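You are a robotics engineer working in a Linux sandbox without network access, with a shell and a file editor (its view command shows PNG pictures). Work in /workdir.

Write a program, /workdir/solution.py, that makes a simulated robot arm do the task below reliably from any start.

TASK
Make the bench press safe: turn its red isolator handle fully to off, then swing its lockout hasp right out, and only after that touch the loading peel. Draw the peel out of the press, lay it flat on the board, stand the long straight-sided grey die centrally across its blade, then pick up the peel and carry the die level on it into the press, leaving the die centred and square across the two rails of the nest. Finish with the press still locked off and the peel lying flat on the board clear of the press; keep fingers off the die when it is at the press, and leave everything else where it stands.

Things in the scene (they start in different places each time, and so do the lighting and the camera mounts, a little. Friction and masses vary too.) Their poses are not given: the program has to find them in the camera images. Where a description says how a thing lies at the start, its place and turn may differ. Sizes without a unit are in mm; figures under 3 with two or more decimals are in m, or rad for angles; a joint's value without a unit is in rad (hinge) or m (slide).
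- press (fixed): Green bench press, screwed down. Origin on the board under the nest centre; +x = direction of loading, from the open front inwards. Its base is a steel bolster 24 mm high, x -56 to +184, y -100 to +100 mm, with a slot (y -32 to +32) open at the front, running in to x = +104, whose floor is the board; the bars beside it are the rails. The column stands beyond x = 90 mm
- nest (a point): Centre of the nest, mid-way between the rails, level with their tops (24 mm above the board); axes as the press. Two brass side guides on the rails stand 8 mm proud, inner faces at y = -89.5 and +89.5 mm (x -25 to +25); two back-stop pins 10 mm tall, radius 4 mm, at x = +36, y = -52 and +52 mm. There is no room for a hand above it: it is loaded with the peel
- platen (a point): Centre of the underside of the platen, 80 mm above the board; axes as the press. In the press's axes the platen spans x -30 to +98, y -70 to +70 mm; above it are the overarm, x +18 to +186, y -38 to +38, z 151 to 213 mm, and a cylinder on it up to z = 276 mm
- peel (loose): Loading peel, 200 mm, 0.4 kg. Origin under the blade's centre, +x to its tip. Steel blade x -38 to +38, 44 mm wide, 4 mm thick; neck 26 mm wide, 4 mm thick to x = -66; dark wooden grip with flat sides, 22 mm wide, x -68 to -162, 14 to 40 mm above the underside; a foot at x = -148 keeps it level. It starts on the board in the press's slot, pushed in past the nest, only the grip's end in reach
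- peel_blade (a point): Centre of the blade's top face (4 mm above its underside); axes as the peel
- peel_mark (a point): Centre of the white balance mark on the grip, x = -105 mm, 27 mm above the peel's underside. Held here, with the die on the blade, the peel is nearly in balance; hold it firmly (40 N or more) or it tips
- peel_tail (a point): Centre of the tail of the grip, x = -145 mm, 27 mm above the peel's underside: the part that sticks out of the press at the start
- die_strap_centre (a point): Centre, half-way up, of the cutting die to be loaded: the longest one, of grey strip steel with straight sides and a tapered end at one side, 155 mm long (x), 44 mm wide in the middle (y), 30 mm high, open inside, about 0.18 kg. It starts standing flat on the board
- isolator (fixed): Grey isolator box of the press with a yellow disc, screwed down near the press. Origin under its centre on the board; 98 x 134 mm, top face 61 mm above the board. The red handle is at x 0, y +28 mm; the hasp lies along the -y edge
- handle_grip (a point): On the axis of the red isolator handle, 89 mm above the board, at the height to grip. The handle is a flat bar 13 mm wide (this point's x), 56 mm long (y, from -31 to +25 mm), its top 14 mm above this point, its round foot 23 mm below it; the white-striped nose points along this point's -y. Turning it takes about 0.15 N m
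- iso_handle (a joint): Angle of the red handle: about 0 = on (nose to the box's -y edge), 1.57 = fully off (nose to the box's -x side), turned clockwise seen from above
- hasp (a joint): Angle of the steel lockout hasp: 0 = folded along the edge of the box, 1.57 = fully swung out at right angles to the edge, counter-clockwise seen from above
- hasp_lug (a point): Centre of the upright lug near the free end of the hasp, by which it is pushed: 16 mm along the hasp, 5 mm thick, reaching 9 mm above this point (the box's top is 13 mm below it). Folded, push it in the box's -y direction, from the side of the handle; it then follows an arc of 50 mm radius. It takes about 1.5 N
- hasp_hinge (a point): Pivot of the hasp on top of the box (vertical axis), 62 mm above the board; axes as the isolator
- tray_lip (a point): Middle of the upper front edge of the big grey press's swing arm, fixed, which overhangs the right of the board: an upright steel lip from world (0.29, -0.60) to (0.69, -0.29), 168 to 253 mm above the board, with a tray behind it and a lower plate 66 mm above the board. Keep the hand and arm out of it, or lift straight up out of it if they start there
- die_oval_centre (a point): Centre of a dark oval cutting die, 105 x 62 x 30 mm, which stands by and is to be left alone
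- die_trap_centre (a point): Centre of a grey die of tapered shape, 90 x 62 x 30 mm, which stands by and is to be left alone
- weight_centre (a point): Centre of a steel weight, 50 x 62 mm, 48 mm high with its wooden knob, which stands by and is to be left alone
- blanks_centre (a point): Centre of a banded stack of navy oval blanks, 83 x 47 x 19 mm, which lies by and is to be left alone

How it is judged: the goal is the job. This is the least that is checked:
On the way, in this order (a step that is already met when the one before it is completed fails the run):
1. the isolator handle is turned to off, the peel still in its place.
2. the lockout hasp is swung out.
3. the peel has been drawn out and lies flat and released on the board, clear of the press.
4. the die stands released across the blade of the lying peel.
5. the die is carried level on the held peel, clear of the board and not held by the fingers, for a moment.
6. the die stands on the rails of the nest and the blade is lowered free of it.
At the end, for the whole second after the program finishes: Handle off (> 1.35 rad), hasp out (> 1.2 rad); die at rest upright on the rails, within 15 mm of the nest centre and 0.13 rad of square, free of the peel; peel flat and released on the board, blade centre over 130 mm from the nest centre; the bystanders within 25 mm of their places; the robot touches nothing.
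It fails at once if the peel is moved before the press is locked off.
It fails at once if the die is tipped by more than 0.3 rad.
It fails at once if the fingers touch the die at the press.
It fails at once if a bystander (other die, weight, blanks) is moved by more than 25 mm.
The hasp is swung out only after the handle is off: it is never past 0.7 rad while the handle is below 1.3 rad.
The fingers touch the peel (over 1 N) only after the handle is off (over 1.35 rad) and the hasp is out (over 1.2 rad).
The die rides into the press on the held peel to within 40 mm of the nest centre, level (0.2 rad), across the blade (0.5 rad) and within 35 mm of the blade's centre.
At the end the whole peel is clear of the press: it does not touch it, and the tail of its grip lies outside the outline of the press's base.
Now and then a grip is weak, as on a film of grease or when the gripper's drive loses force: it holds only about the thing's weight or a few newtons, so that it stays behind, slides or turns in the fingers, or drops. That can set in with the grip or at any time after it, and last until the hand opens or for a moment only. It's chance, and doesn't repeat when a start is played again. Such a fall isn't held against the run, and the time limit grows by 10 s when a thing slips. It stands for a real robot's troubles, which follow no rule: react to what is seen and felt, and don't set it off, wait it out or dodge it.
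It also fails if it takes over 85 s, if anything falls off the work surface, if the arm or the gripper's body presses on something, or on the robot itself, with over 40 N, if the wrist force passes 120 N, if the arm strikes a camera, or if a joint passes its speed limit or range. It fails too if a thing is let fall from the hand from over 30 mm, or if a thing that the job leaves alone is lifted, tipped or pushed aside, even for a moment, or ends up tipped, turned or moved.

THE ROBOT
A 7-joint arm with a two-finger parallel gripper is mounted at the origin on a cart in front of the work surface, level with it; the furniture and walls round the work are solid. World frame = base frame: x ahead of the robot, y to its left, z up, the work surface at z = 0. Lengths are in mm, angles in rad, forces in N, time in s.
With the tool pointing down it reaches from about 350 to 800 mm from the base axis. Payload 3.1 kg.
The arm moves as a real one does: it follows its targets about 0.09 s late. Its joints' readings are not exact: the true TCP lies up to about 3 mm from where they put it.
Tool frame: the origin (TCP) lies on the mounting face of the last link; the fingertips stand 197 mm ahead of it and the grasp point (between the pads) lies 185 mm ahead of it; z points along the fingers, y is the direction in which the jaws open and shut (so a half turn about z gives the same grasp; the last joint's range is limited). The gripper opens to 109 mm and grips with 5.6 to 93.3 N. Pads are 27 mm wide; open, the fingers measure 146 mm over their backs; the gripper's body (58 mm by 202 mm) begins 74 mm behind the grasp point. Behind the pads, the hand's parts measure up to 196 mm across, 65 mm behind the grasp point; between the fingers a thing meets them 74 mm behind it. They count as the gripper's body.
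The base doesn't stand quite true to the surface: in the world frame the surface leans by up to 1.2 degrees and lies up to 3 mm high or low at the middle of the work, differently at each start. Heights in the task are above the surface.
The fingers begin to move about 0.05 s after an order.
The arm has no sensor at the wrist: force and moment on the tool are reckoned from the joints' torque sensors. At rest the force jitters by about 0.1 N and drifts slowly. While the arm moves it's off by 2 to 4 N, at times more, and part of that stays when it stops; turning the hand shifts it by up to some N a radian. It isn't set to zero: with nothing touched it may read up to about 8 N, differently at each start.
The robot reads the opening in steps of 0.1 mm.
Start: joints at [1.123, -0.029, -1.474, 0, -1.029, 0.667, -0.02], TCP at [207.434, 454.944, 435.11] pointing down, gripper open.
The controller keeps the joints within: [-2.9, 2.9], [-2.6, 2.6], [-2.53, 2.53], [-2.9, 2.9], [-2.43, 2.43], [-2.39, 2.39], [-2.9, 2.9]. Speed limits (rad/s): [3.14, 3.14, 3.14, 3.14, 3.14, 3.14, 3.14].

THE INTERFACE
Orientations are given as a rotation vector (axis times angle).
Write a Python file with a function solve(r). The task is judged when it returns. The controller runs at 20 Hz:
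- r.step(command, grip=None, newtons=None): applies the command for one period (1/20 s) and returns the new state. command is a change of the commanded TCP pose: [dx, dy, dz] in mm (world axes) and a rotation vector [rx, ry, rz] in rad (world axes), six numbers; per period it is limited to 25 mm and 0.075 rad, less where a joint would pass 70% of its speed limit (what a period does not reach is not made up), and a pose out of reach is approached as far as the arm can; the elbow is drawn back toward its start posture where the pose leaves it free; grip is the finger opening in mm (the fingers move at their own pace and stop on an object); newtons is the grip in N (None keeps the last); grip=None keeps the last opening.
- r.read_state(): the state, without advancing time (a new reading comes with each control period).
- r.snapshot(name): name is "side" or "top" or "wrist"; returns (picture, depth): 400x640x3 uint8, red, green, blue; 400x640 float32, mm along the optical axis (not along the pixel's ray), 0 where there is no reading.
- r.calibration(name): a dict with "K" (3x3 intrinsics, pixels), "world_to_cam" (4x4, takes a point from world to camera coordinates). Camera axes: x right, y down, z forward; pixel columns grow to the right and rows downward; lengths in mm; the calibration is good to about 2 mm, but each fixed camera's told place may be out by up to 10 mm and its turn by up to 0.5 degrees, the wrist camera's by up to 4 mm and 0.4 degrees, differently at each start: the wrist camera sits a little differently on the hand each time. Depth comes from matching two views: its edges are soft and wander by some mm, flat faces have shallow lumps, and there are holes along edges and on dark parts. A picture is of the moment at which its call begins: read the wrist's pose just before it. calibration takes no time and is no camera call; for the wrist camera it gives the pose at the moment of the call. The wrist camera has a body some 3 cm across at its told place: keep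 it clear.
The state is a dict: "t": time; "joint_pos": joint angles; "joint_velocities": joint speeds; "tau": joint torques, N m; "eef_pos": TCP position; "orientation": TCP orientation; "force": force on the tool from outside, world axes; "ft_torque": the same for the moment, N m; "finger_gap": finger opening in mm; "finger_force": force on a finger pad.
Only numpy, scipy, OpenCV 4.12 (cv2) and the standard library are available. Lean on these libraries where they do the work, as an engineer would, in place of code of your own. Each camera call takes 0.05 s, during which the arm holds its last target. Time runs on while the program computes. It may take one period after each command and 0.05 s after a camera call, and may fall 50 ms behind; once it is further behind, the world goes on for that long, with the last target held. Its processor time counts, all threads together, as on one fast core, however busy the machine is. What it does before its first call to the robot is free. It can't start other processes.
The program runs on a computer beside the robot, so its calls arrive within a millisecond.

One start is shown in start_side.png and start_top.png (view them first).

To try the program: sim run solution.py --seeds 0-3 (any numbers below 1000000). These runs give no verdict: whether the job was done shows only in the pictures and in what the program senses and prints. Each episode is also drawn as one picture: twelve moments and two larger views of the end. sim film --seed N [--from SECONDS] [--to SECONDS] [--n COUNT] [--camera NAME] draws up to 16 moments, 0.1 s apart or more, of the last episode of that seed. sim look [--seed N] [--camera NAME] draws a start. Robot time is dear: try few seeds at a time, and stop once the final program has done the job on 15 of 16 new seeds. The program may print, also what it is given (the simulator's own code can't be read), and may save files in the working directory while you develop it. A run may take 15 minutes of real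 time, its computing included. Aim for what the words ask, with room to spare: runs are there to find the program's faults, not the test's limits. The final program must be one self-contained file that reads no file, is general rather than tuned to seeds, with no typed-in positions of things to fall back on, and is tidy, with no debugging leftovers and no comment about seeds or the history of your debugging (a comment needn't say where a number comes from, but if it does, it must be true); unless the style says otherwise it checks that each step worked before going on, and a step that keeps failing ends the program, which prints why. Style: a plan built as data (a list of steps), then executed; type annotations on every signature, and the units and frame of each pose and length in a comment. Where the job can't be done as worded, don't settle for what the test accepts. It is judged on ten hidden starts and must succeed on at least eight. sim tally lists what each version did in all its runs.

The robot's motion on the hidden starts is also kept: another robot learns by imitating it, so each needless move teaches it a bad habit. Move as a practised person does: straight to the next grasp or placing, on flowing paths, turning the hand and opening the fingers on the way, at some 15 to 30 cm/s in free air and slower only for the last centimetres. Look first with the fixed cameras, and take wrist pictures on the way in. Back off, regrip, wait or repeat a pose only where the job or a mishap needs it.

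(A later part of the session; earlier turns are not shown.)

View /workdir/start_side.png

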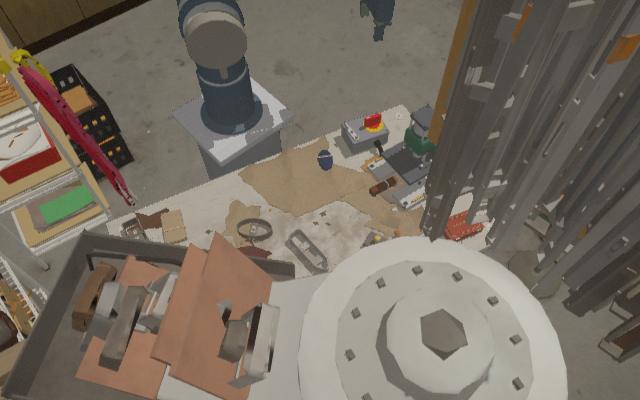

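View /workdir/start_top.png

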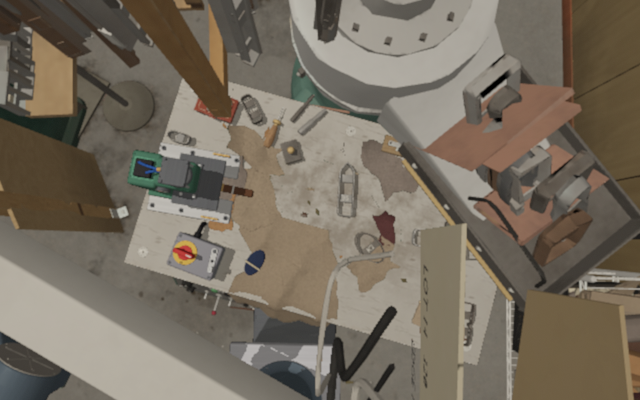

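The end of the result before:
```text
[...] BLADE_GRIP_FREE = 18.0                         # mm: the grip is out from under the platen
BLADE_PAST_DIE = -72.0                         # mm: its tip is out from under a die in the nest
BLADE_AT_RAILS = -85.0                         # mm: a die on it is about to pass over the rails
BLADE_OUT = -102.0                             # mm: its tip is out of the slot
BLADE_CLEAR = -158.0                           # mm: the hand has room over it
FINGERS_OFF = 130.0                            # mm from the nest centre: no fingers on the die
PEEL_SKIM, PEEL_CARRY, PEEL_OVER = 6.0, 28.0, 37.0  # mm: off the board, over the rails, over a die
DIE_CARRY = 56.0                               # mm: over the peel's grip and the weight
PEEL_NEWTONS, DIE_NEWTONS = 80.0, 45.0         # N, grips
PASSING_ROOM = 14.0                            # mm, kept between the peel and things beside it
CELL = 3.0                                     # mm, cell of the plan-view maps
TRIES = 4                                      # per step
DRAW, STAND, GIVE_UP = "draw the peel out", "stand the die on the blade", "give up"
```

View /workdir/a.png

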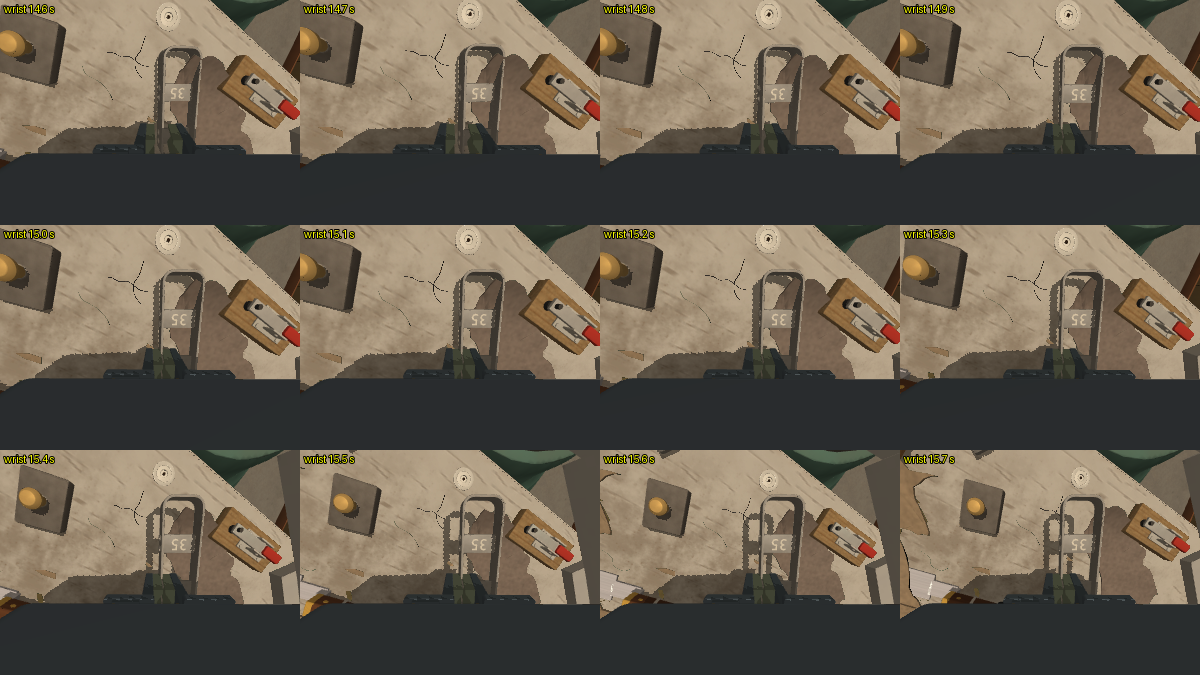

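```bash
cd /workdir && md5sum solution.py && sim run solution.py --seeds 400-403 | tee val.log | grep -v -e drawn -e printed:
```

```text
ec5d6de96be71f18199b2ebe6d3380e4  solution.py
seed 400: ran (27.9 s, 0.35 s of it while the program computed)
  peaks (forces smoothed over 0.04 s; joint_speed as a share of its limit): {'wrist_N': 13.42, 'joint_speed': 0.5}
    Done after 26.1 s.
seed 401: ran (28.61 s, 0.31 s of it while the program computed)
  peaks (forces smoothed over 0.04 s; joint_speed as a share of its limit): {'wrist_N': 12.16, 'joint_speed': 0.48}
    Done after 26.9 s.
seed 402: ran (27.07 s, 0.37 s of it while the program computed)
  peaks (forces smoothed over 0.04 s; joint_speed as a share of its limit): {'wrist_N': 11.9, 'joint_speed': 0.49}
    Done after 25.3 s.
seed 403: ran (28.47 s, 0.37 s of it while the program computed)
  peaks (forces smoothed over 0.04 s; joint_speed as a share of its limit): {'wrist_N': 13.03, 'joint_speed': 0.49}
    Done after 26.7 s.
4 run
```

```bash
cd /workdir && sim run solution.py --seeds 404-407 | tee -a val.log | grep -v -e drawn -e printed:
```

```text
seed 404: ran (27.48 s, 0.33 s of it while the program computed)
  peaks (forces smoothed over 0.04 s; joint_speed as a share of its limit): {'wrist_N': 10.21, 'joint_speed': 0.54}
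    Done after 25.7 s.
seed 405: ran (26.97 s, 0.38 s of it while the program computed)
  peaks (forces smoothed over 0.04 s; joint_speed as a share of its limit): {'wrist_N': 12.43, 'joint_speed': 0.5}
    Done after 25.2 s.
seed 406: ran (30.97 s, 0.32 s of it while the program computed)
  peaks (forces smoothed over 0.04 s; joint_speed as a share of its limit): {'wrist_N': 9.38, 'joint_speed': 0.54}
    15.2 s, stand the die on the blade: the grip went weak
    Done after 29.2 s.
seed 407: ran (27.52 s, 0.37 s of it while the program computed)
  peaks (forces smoothed over 0.04 s; joint_speed as a share of its limit): {'wrist_N': 10.65, 'joint_speed': 0.55}
    Done after 25.8 s.
4 run
```

```bash
cd /workdir && sim run solution.py --seeds 408-411 | tee -a val.log | grep -v -e drawn -e printed:
```

```text
seed 408: ran (27.91 s, 0.36 s of it while the program computed)
  peaks (forces smoothed over 0.04 s; joint_speed as a share of its limit): {'wrist_N': 12.19, 'joint_speed': 0.5}
    Done after 26.2 s.
seed 409: ran (27.57 s, 0.42 s of it while the program computed)
  peaks (forces smoothed over 0.04 s; joint_speed as a share of its limit): {'wrist_N': 12.57, 'joint_speed': 0.5}
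    Done after 25.8 s.
seed 410: ran (28.1 s, 0.35 s of it while the program computed)
  peaks (forces smoothed over 0.04 s; joint_speed as a share of its limit): {'wrist_N': 10.31, 'joint_speed': 0.5}
    Done after 26.4 s.
seed 411: ran (27.35 s, 0.3 s of it while the program computed)
  peaks (forces smoothed over 0.04 s; joint_speed as a share of its limit): {'wrist_N': 13.43, 'joint_speed': 0.51}
    Done after 25.6 s.
4 run
```

```bash
cd /workdir && sim run solution.py --seeds 412-415 | tee -a val.log | grep -v -e drawn -e printed:; sim tally | tail -8
```

```text
seed 412: ran (26.82 s, 0.38 s of it while the program computed)
  peaks (forces smoothed over 0.04 s; joint_speed as a share of its limit): {'wrist_N': 12.44, 'joint_speed': 0.48}
    Done after 25.1 s.
seed 413: ran (26.67 s, 0.33 s of it while the program computed)
  peaks (forces smoothed over 0.04 s; joint_speed as a share of its limit): {'wrist_N': 10.86, 'joint_speed': 0.54}
    Done after 24.9 s.
seed 414: ran (27.03 s, 0.28 s of it while the program computed)
  peaks (forces smoothed over 0.04 s; joint_speed as a share of its limit): {'wrist_N': 12.51, 'joint_speed': 0.54}
    Done after 25.3 s.
seed 415: ran (27.72 s, 0.27 s of it while the program computed)
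  peaks (forces smoothed over 0.04 s; joint_speed as a share of its limit): {'wrist_N': 11.58, 'joint_speed': 0.5}
    Done after 26.0 s.
4 run
version 10, dbg.py: 4 runs, on seeds 0,2,18,21; peak wrist force 51 N, highest fall 32 mm, largest shift of a thing to be left alone 1 mm
version 11, dbg.py: 4 runs, on seeds 2,5,10,18; peak wrist force 21 N, highest fall 18 mm, largest shift of a thing to be left alone 0 mm
version 12, solution.py: 12 runs, on seeds 100-111; peak wrist force 14 N, highest fall 0 mm, largest shift of a thing to be left alone 0 mm
version 13, dbg.py: 4 runs, on seeds 109,202,205,210; peak wrist force 17 N, highest fall 0 mm, largest shift of a thing to be left alone 0 mm
version 14, solution.py: 8 runs, on seeds 300-307; peak wrist force 17 N, highest fall 0 mm, largest shift of a thing to be left alone 0 mm
version 15, dbg.py: 2 runs, on seeds 231,304; peak wrist force 11 N, highest fall 0 mm, largest shift of a thing to be left alone 0 mm
version 16, dbg.py: 2 runs, on seeds 16,304; peak wrist force 11 N, highest fall 0 mm, largest shift of a thing to be left alone 0 mm
version 17, solution.py as it stands: 16 runs, on seeds 400-415; peak wrist force 13 N, highest fall 0 mm, largest shift of a thing to be left alone 0 mm
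```

```bash
cd /workdir && python3 - <<'E'
import re,subprocess,cv2,numpy as np,glob
t=open('val.log').read();A=[];B=[]
for s,d in re.findall(r'seed (\d+): ran.*?Done after ([\d.]+) s',t,re.S):
    im=cv2.imread(sorted(glob.glob(f'pics/film_*_{s}.png'))[-1]);a=cv2.resize(im[740:1040,660:1060],(480,360));cv2.putText(a,s,(5,25),0,.8,(0,255,255),2);A.append(a)
    d=float(d);o=subprocess.run(f'sim film --seed {s} --from {d-2.3:.1f} --to {d-1.6:.1f} --n 8 --camera wrist',shell=True,capture_output=True,text=True).stdout
    f=cv2.imread(o.split()[-1]);h=f.shape[0]//2
    row=np.hstack([f[r*h:r*h+110,c*300:c*300+300] for r,c in((0,1),(0,2),(0,3),(1,0),(1,1),(1,2))]);cv2.putText(row,s,(5,100),0,.7,(0,255,255),2);B.append(row)
cv2.imwrite('a.png',np.vstack([np.hstack(A[i:i+4]) for i in range(0,16,4)]));cv2.imwrite('b.png',np.vstack(B))
E
md5sum solution.py; wc -l solution.py
```

View /workdir/a.png

View /workdir/b.png

```text
ec5d6de96be71f18199b2ebe6d3380e4  solution.py
1411 solution.py
```

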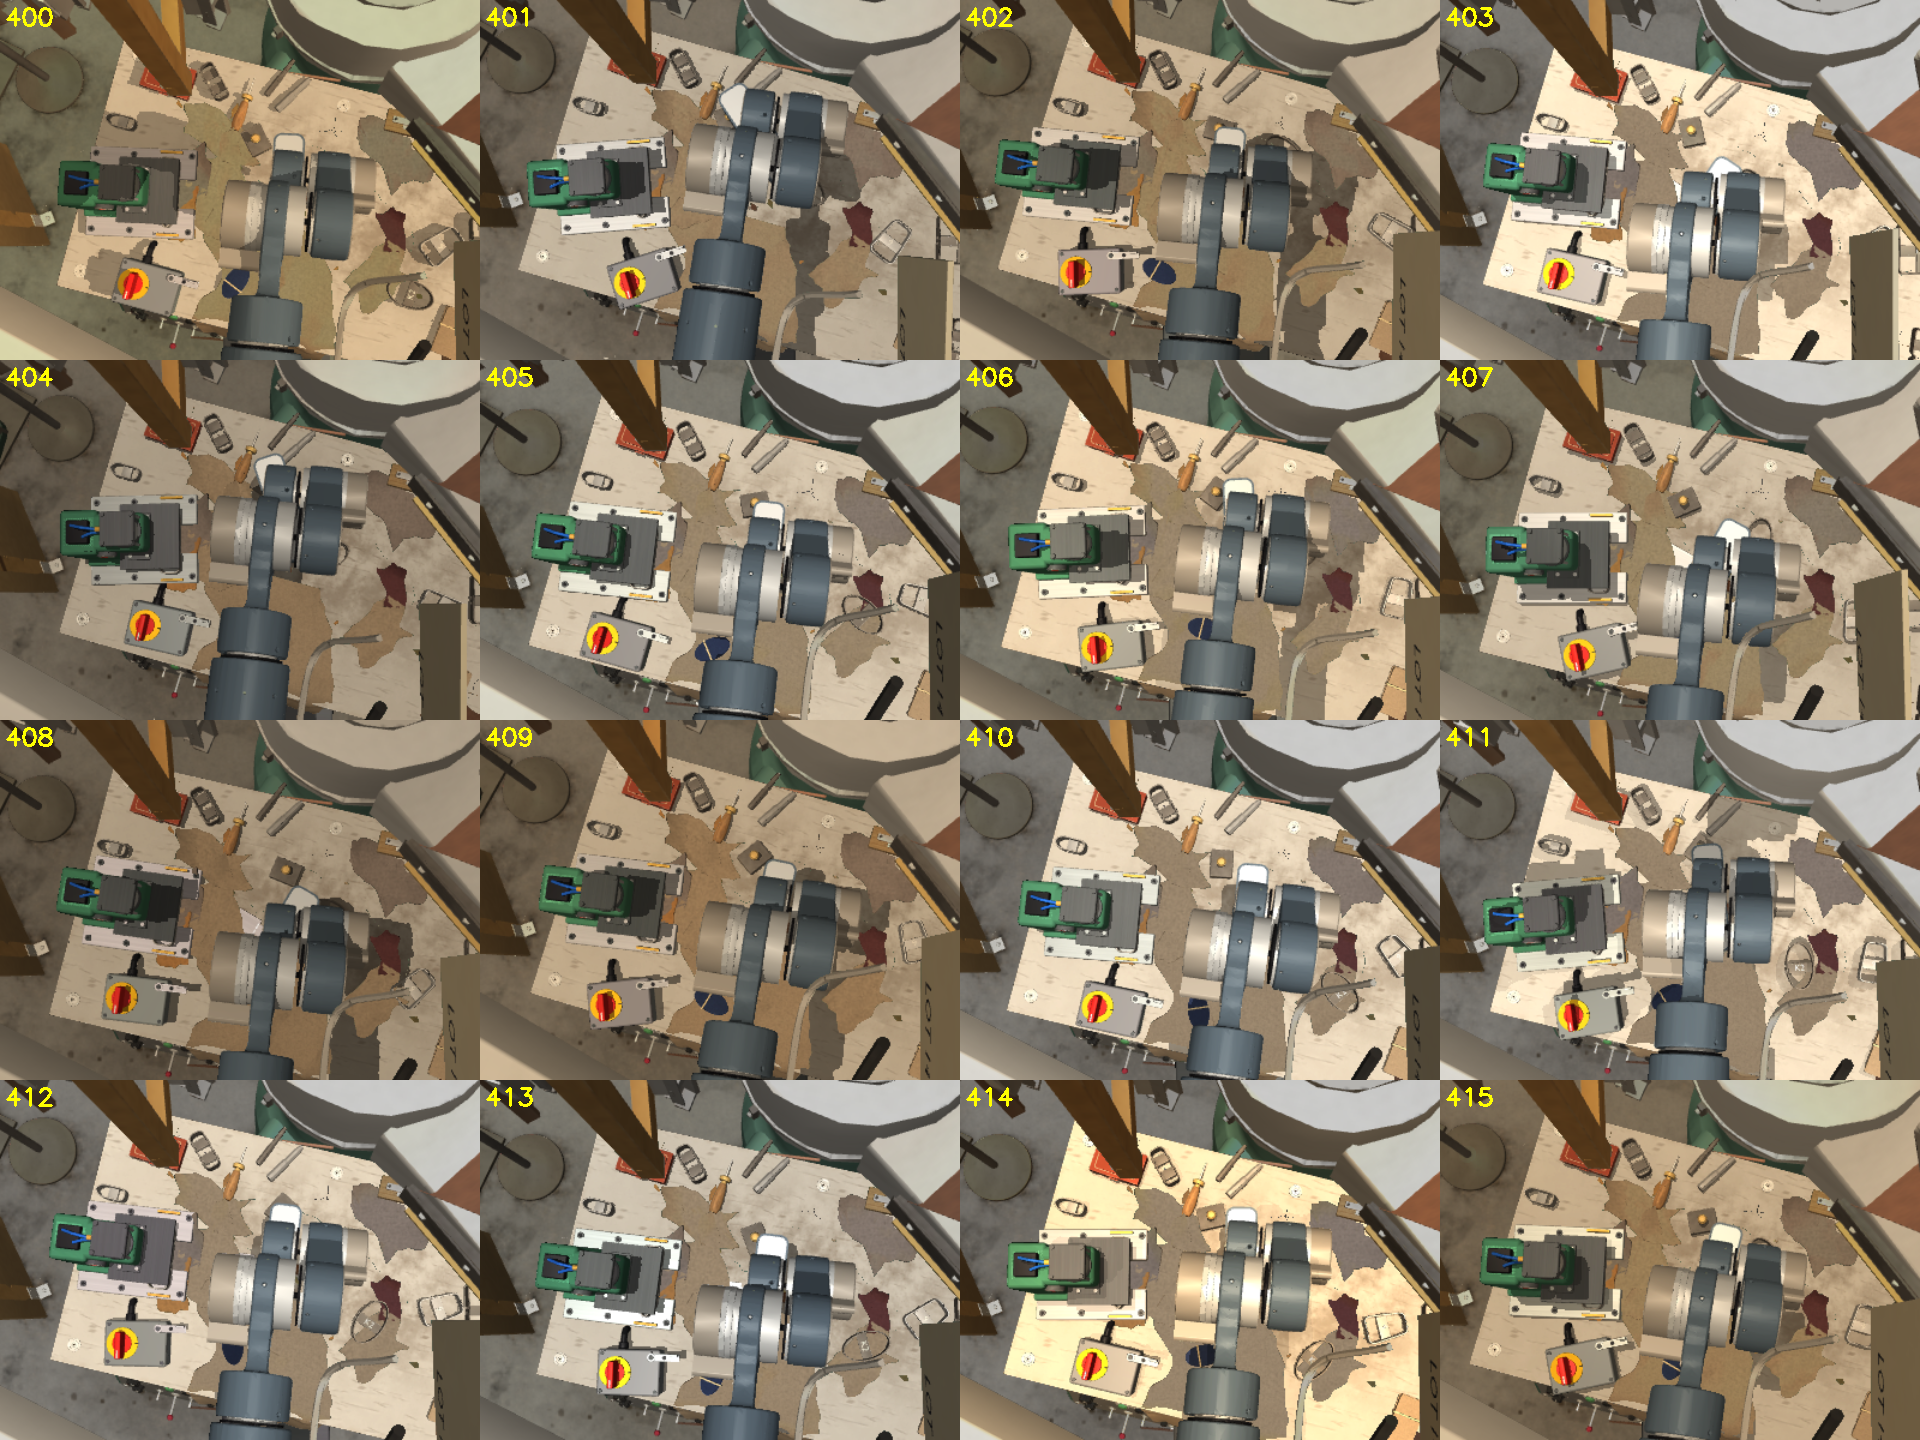

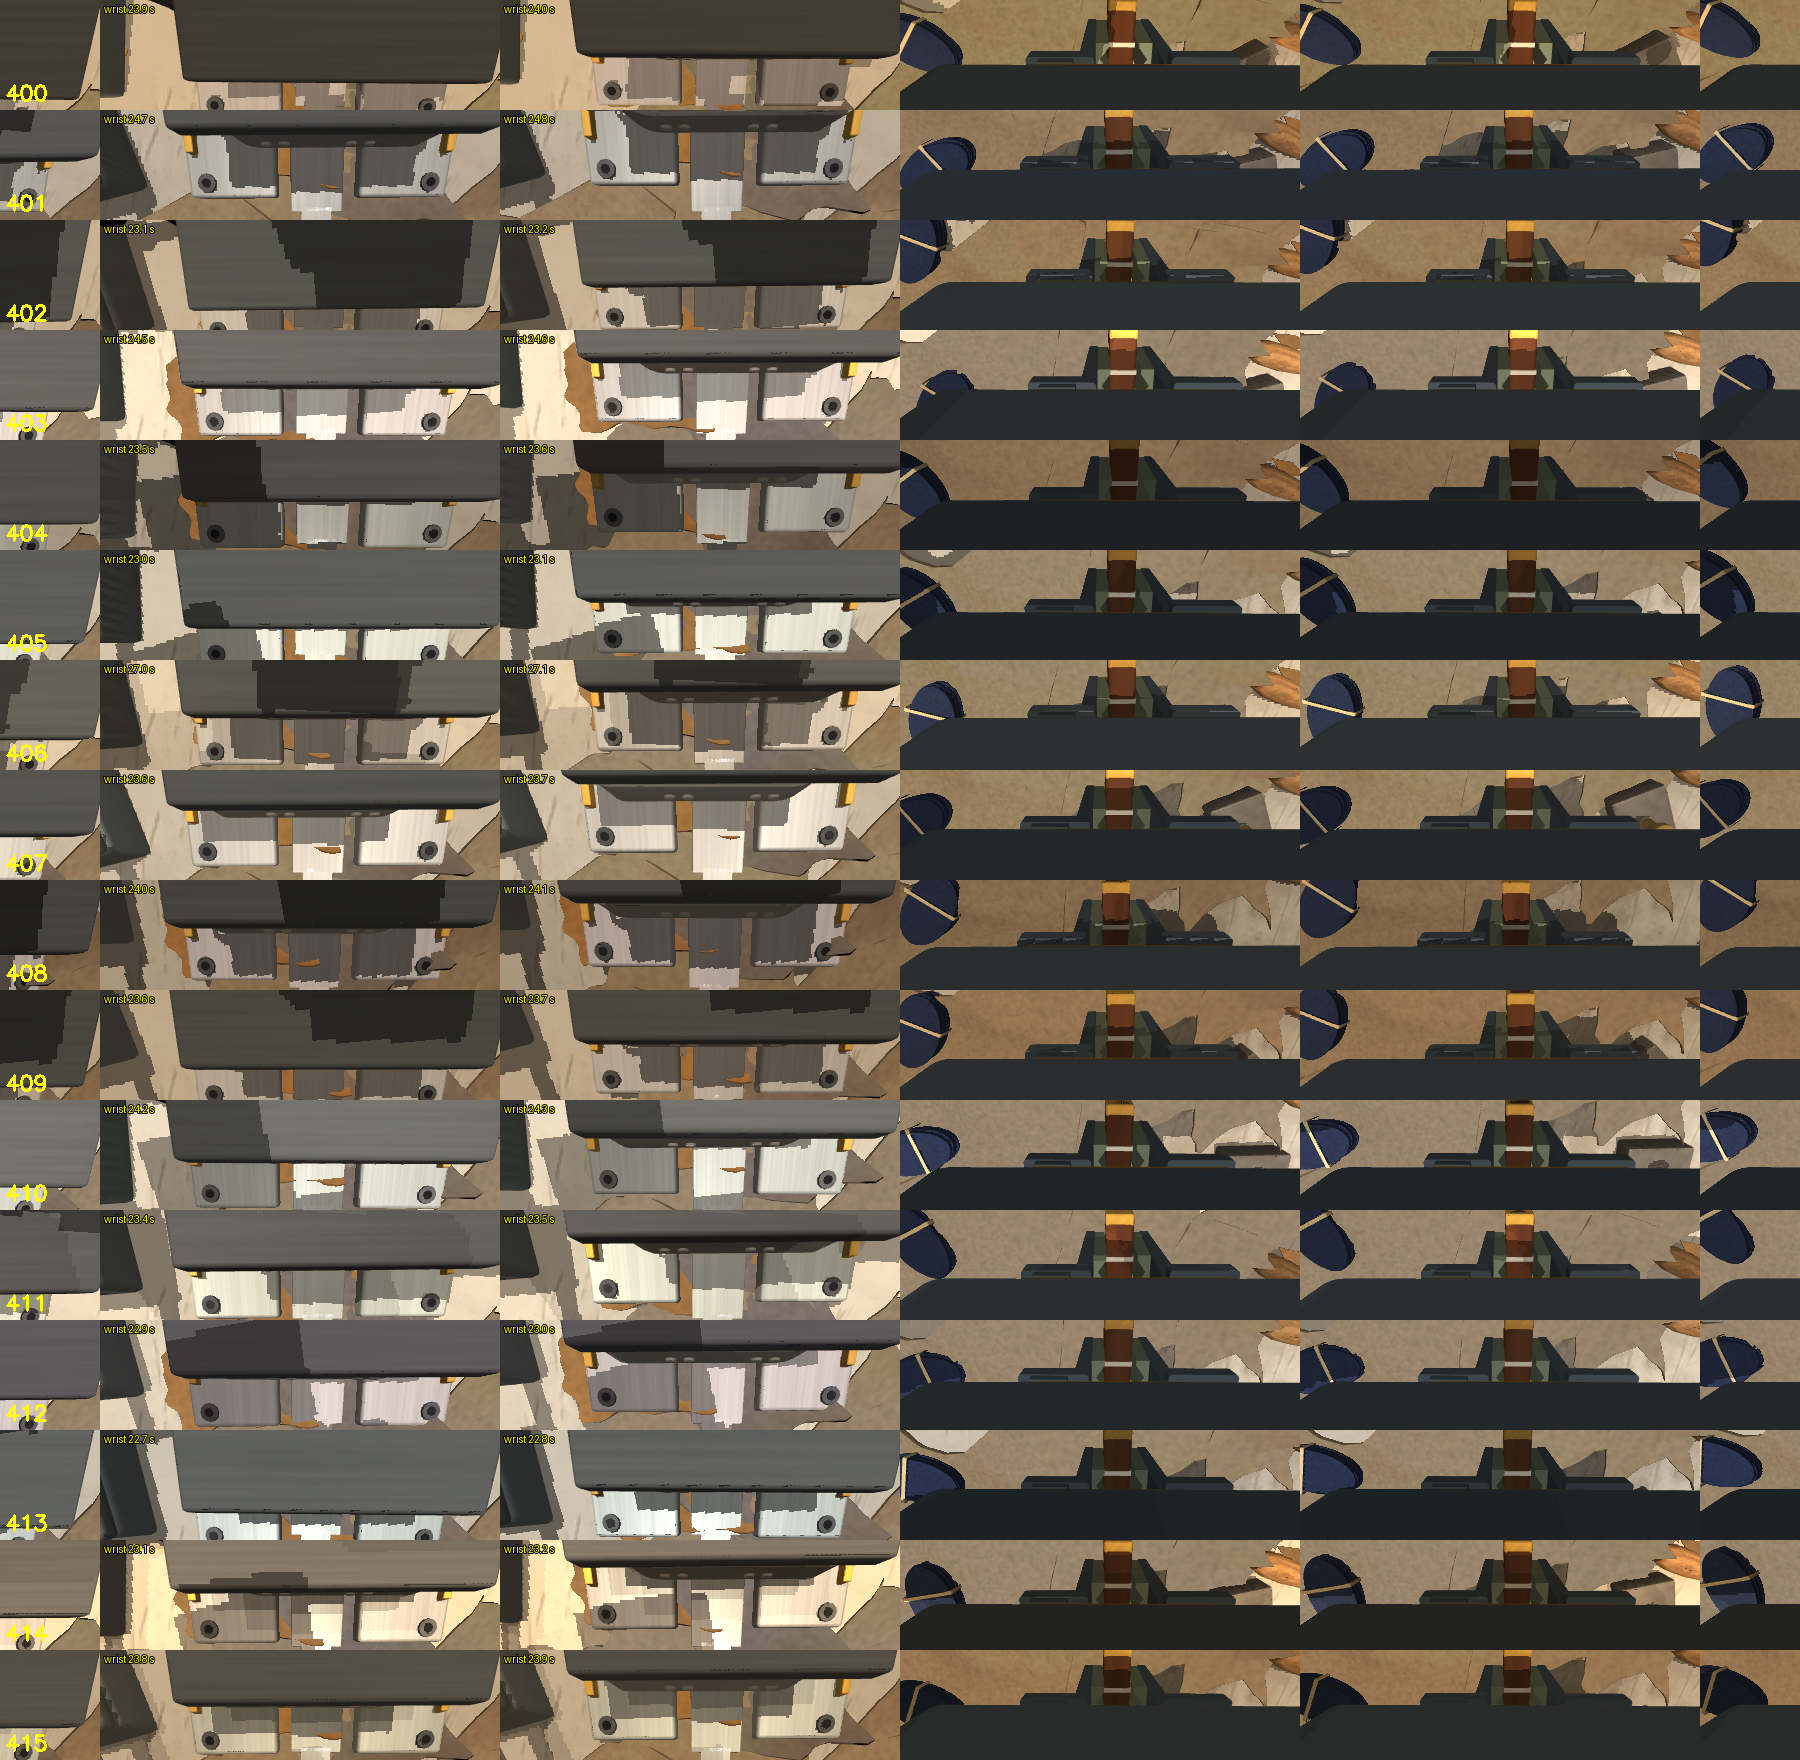

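```bash
cd /workdir && python3 - <<'E'
import cv2,numpy as np,glob,os
B=[]
for s in range(400,416):
    f=cv2.imread(max(glob.glob(f'pics/part_*_{s}.png'),key=os.path.getmtime))
    row=np.hstack([f[(i//3)*300:(i//3)*300+100,(i%3)*400+30:(i%3)*400+390] for i in (2,3,4,5,6)]);cv2.putText(row,str(s),(5,90),0,.7,(0,255,255),2);B.append(row)
print(f.shape);cv2.imwrite('b.png',np.vstack(B))
E
md5sum solution.py; sim tally | tail -1
```

View /workdir/b.png

```text
(900, 1200, 3)
ec5d6de96be71f18199b2ebe6d3380e4  solution.py
version 17, solution.py as it stands: 16 runs, on seeds 400-415; peak wrist force 13 N, highest fall 0 mm, largest shift of a thing to be left alone 0 mm
```

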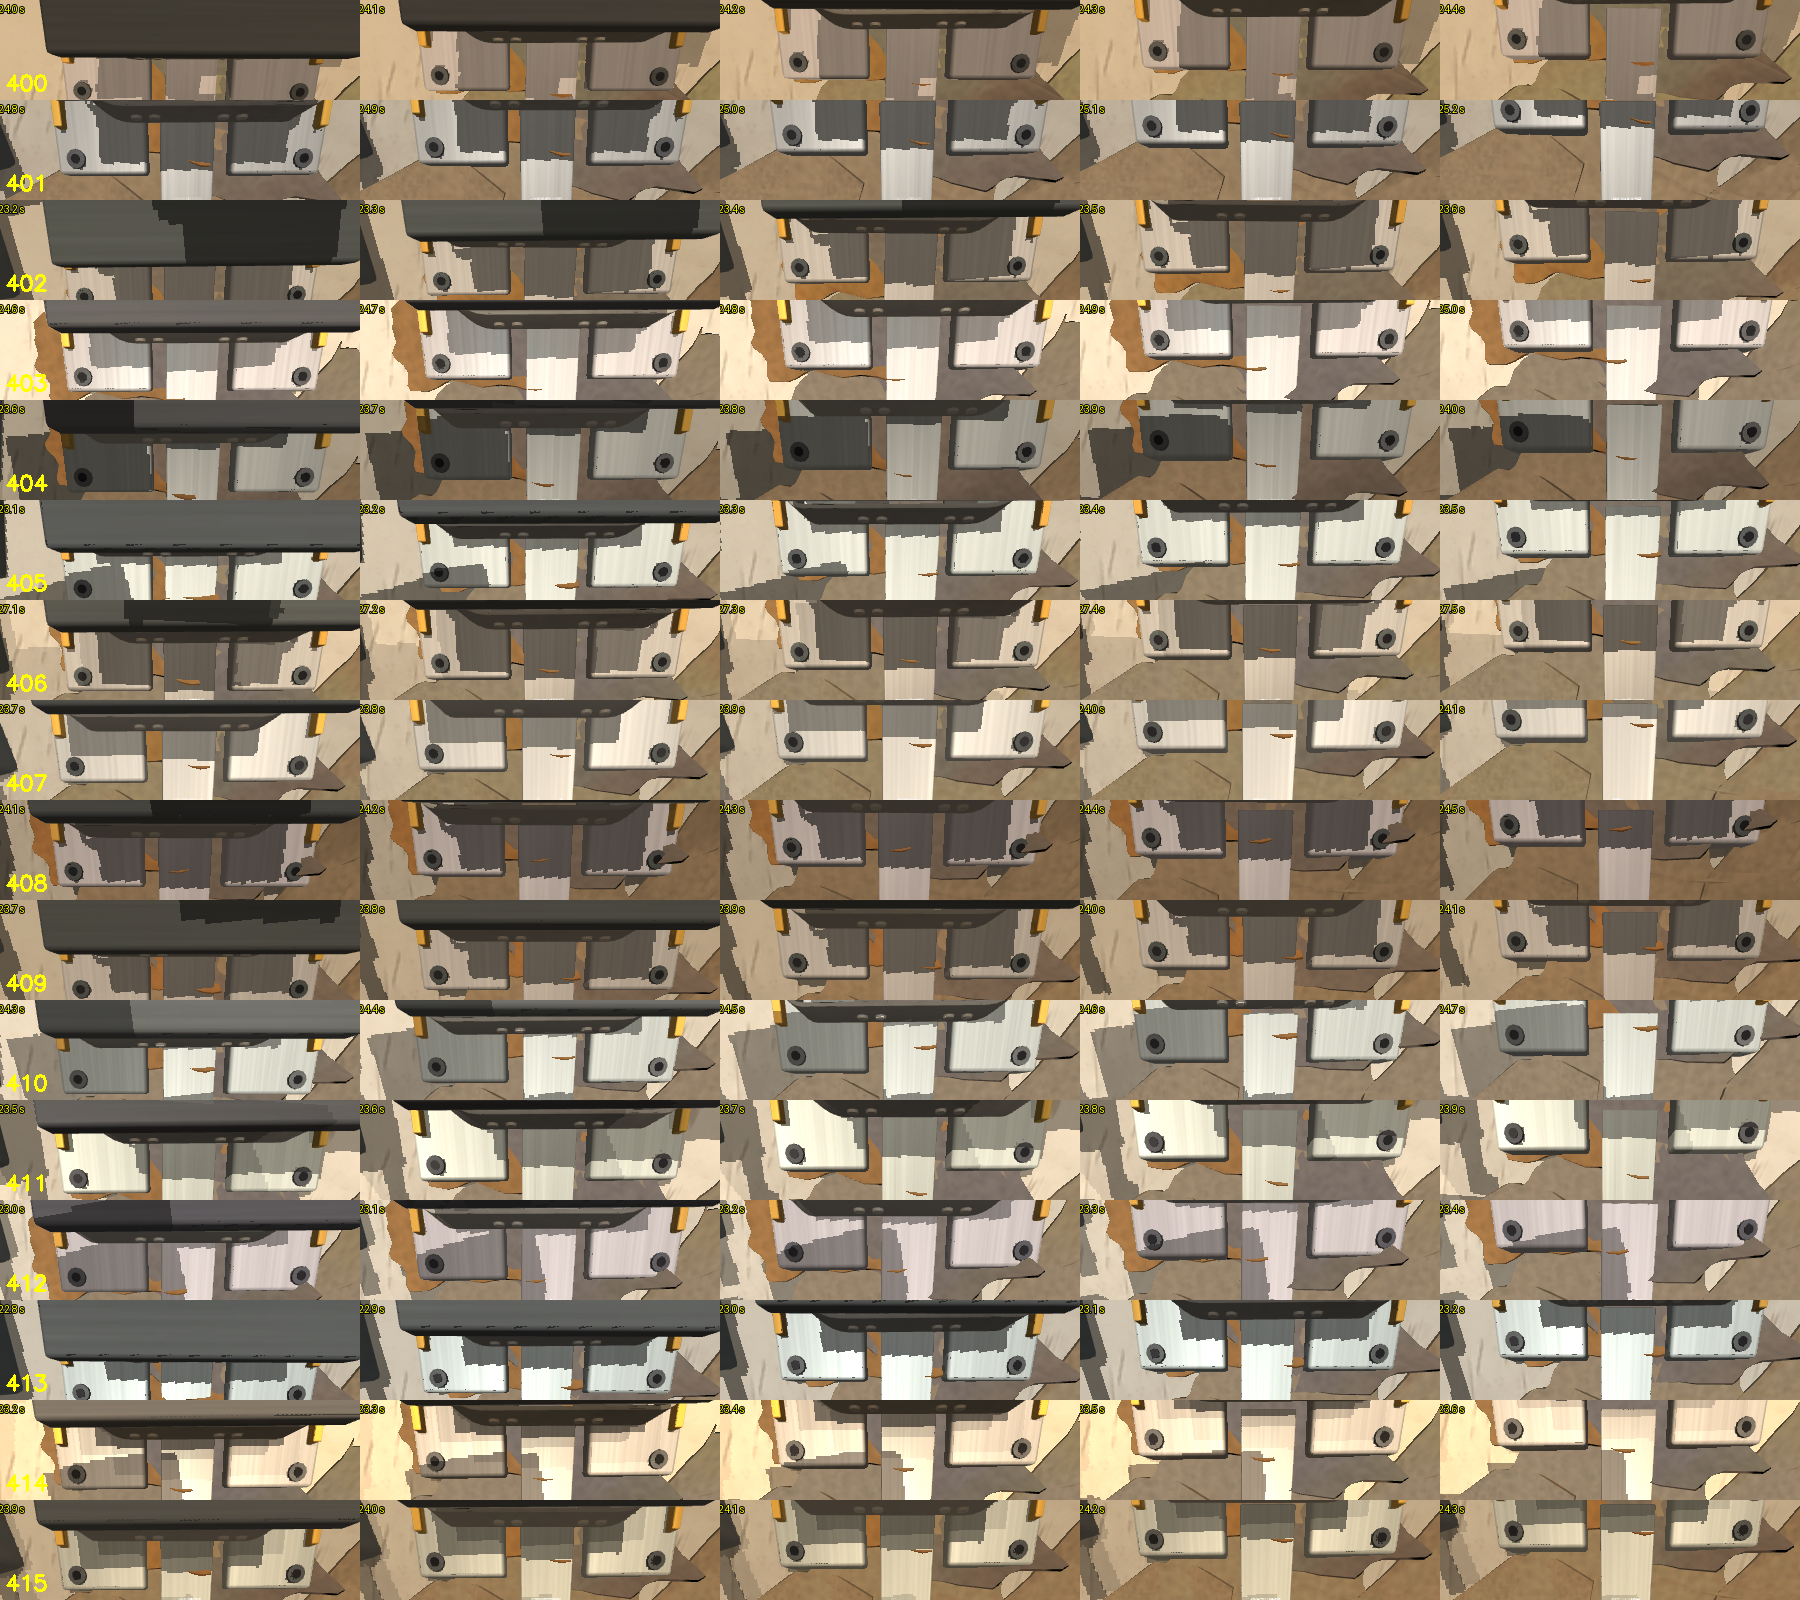

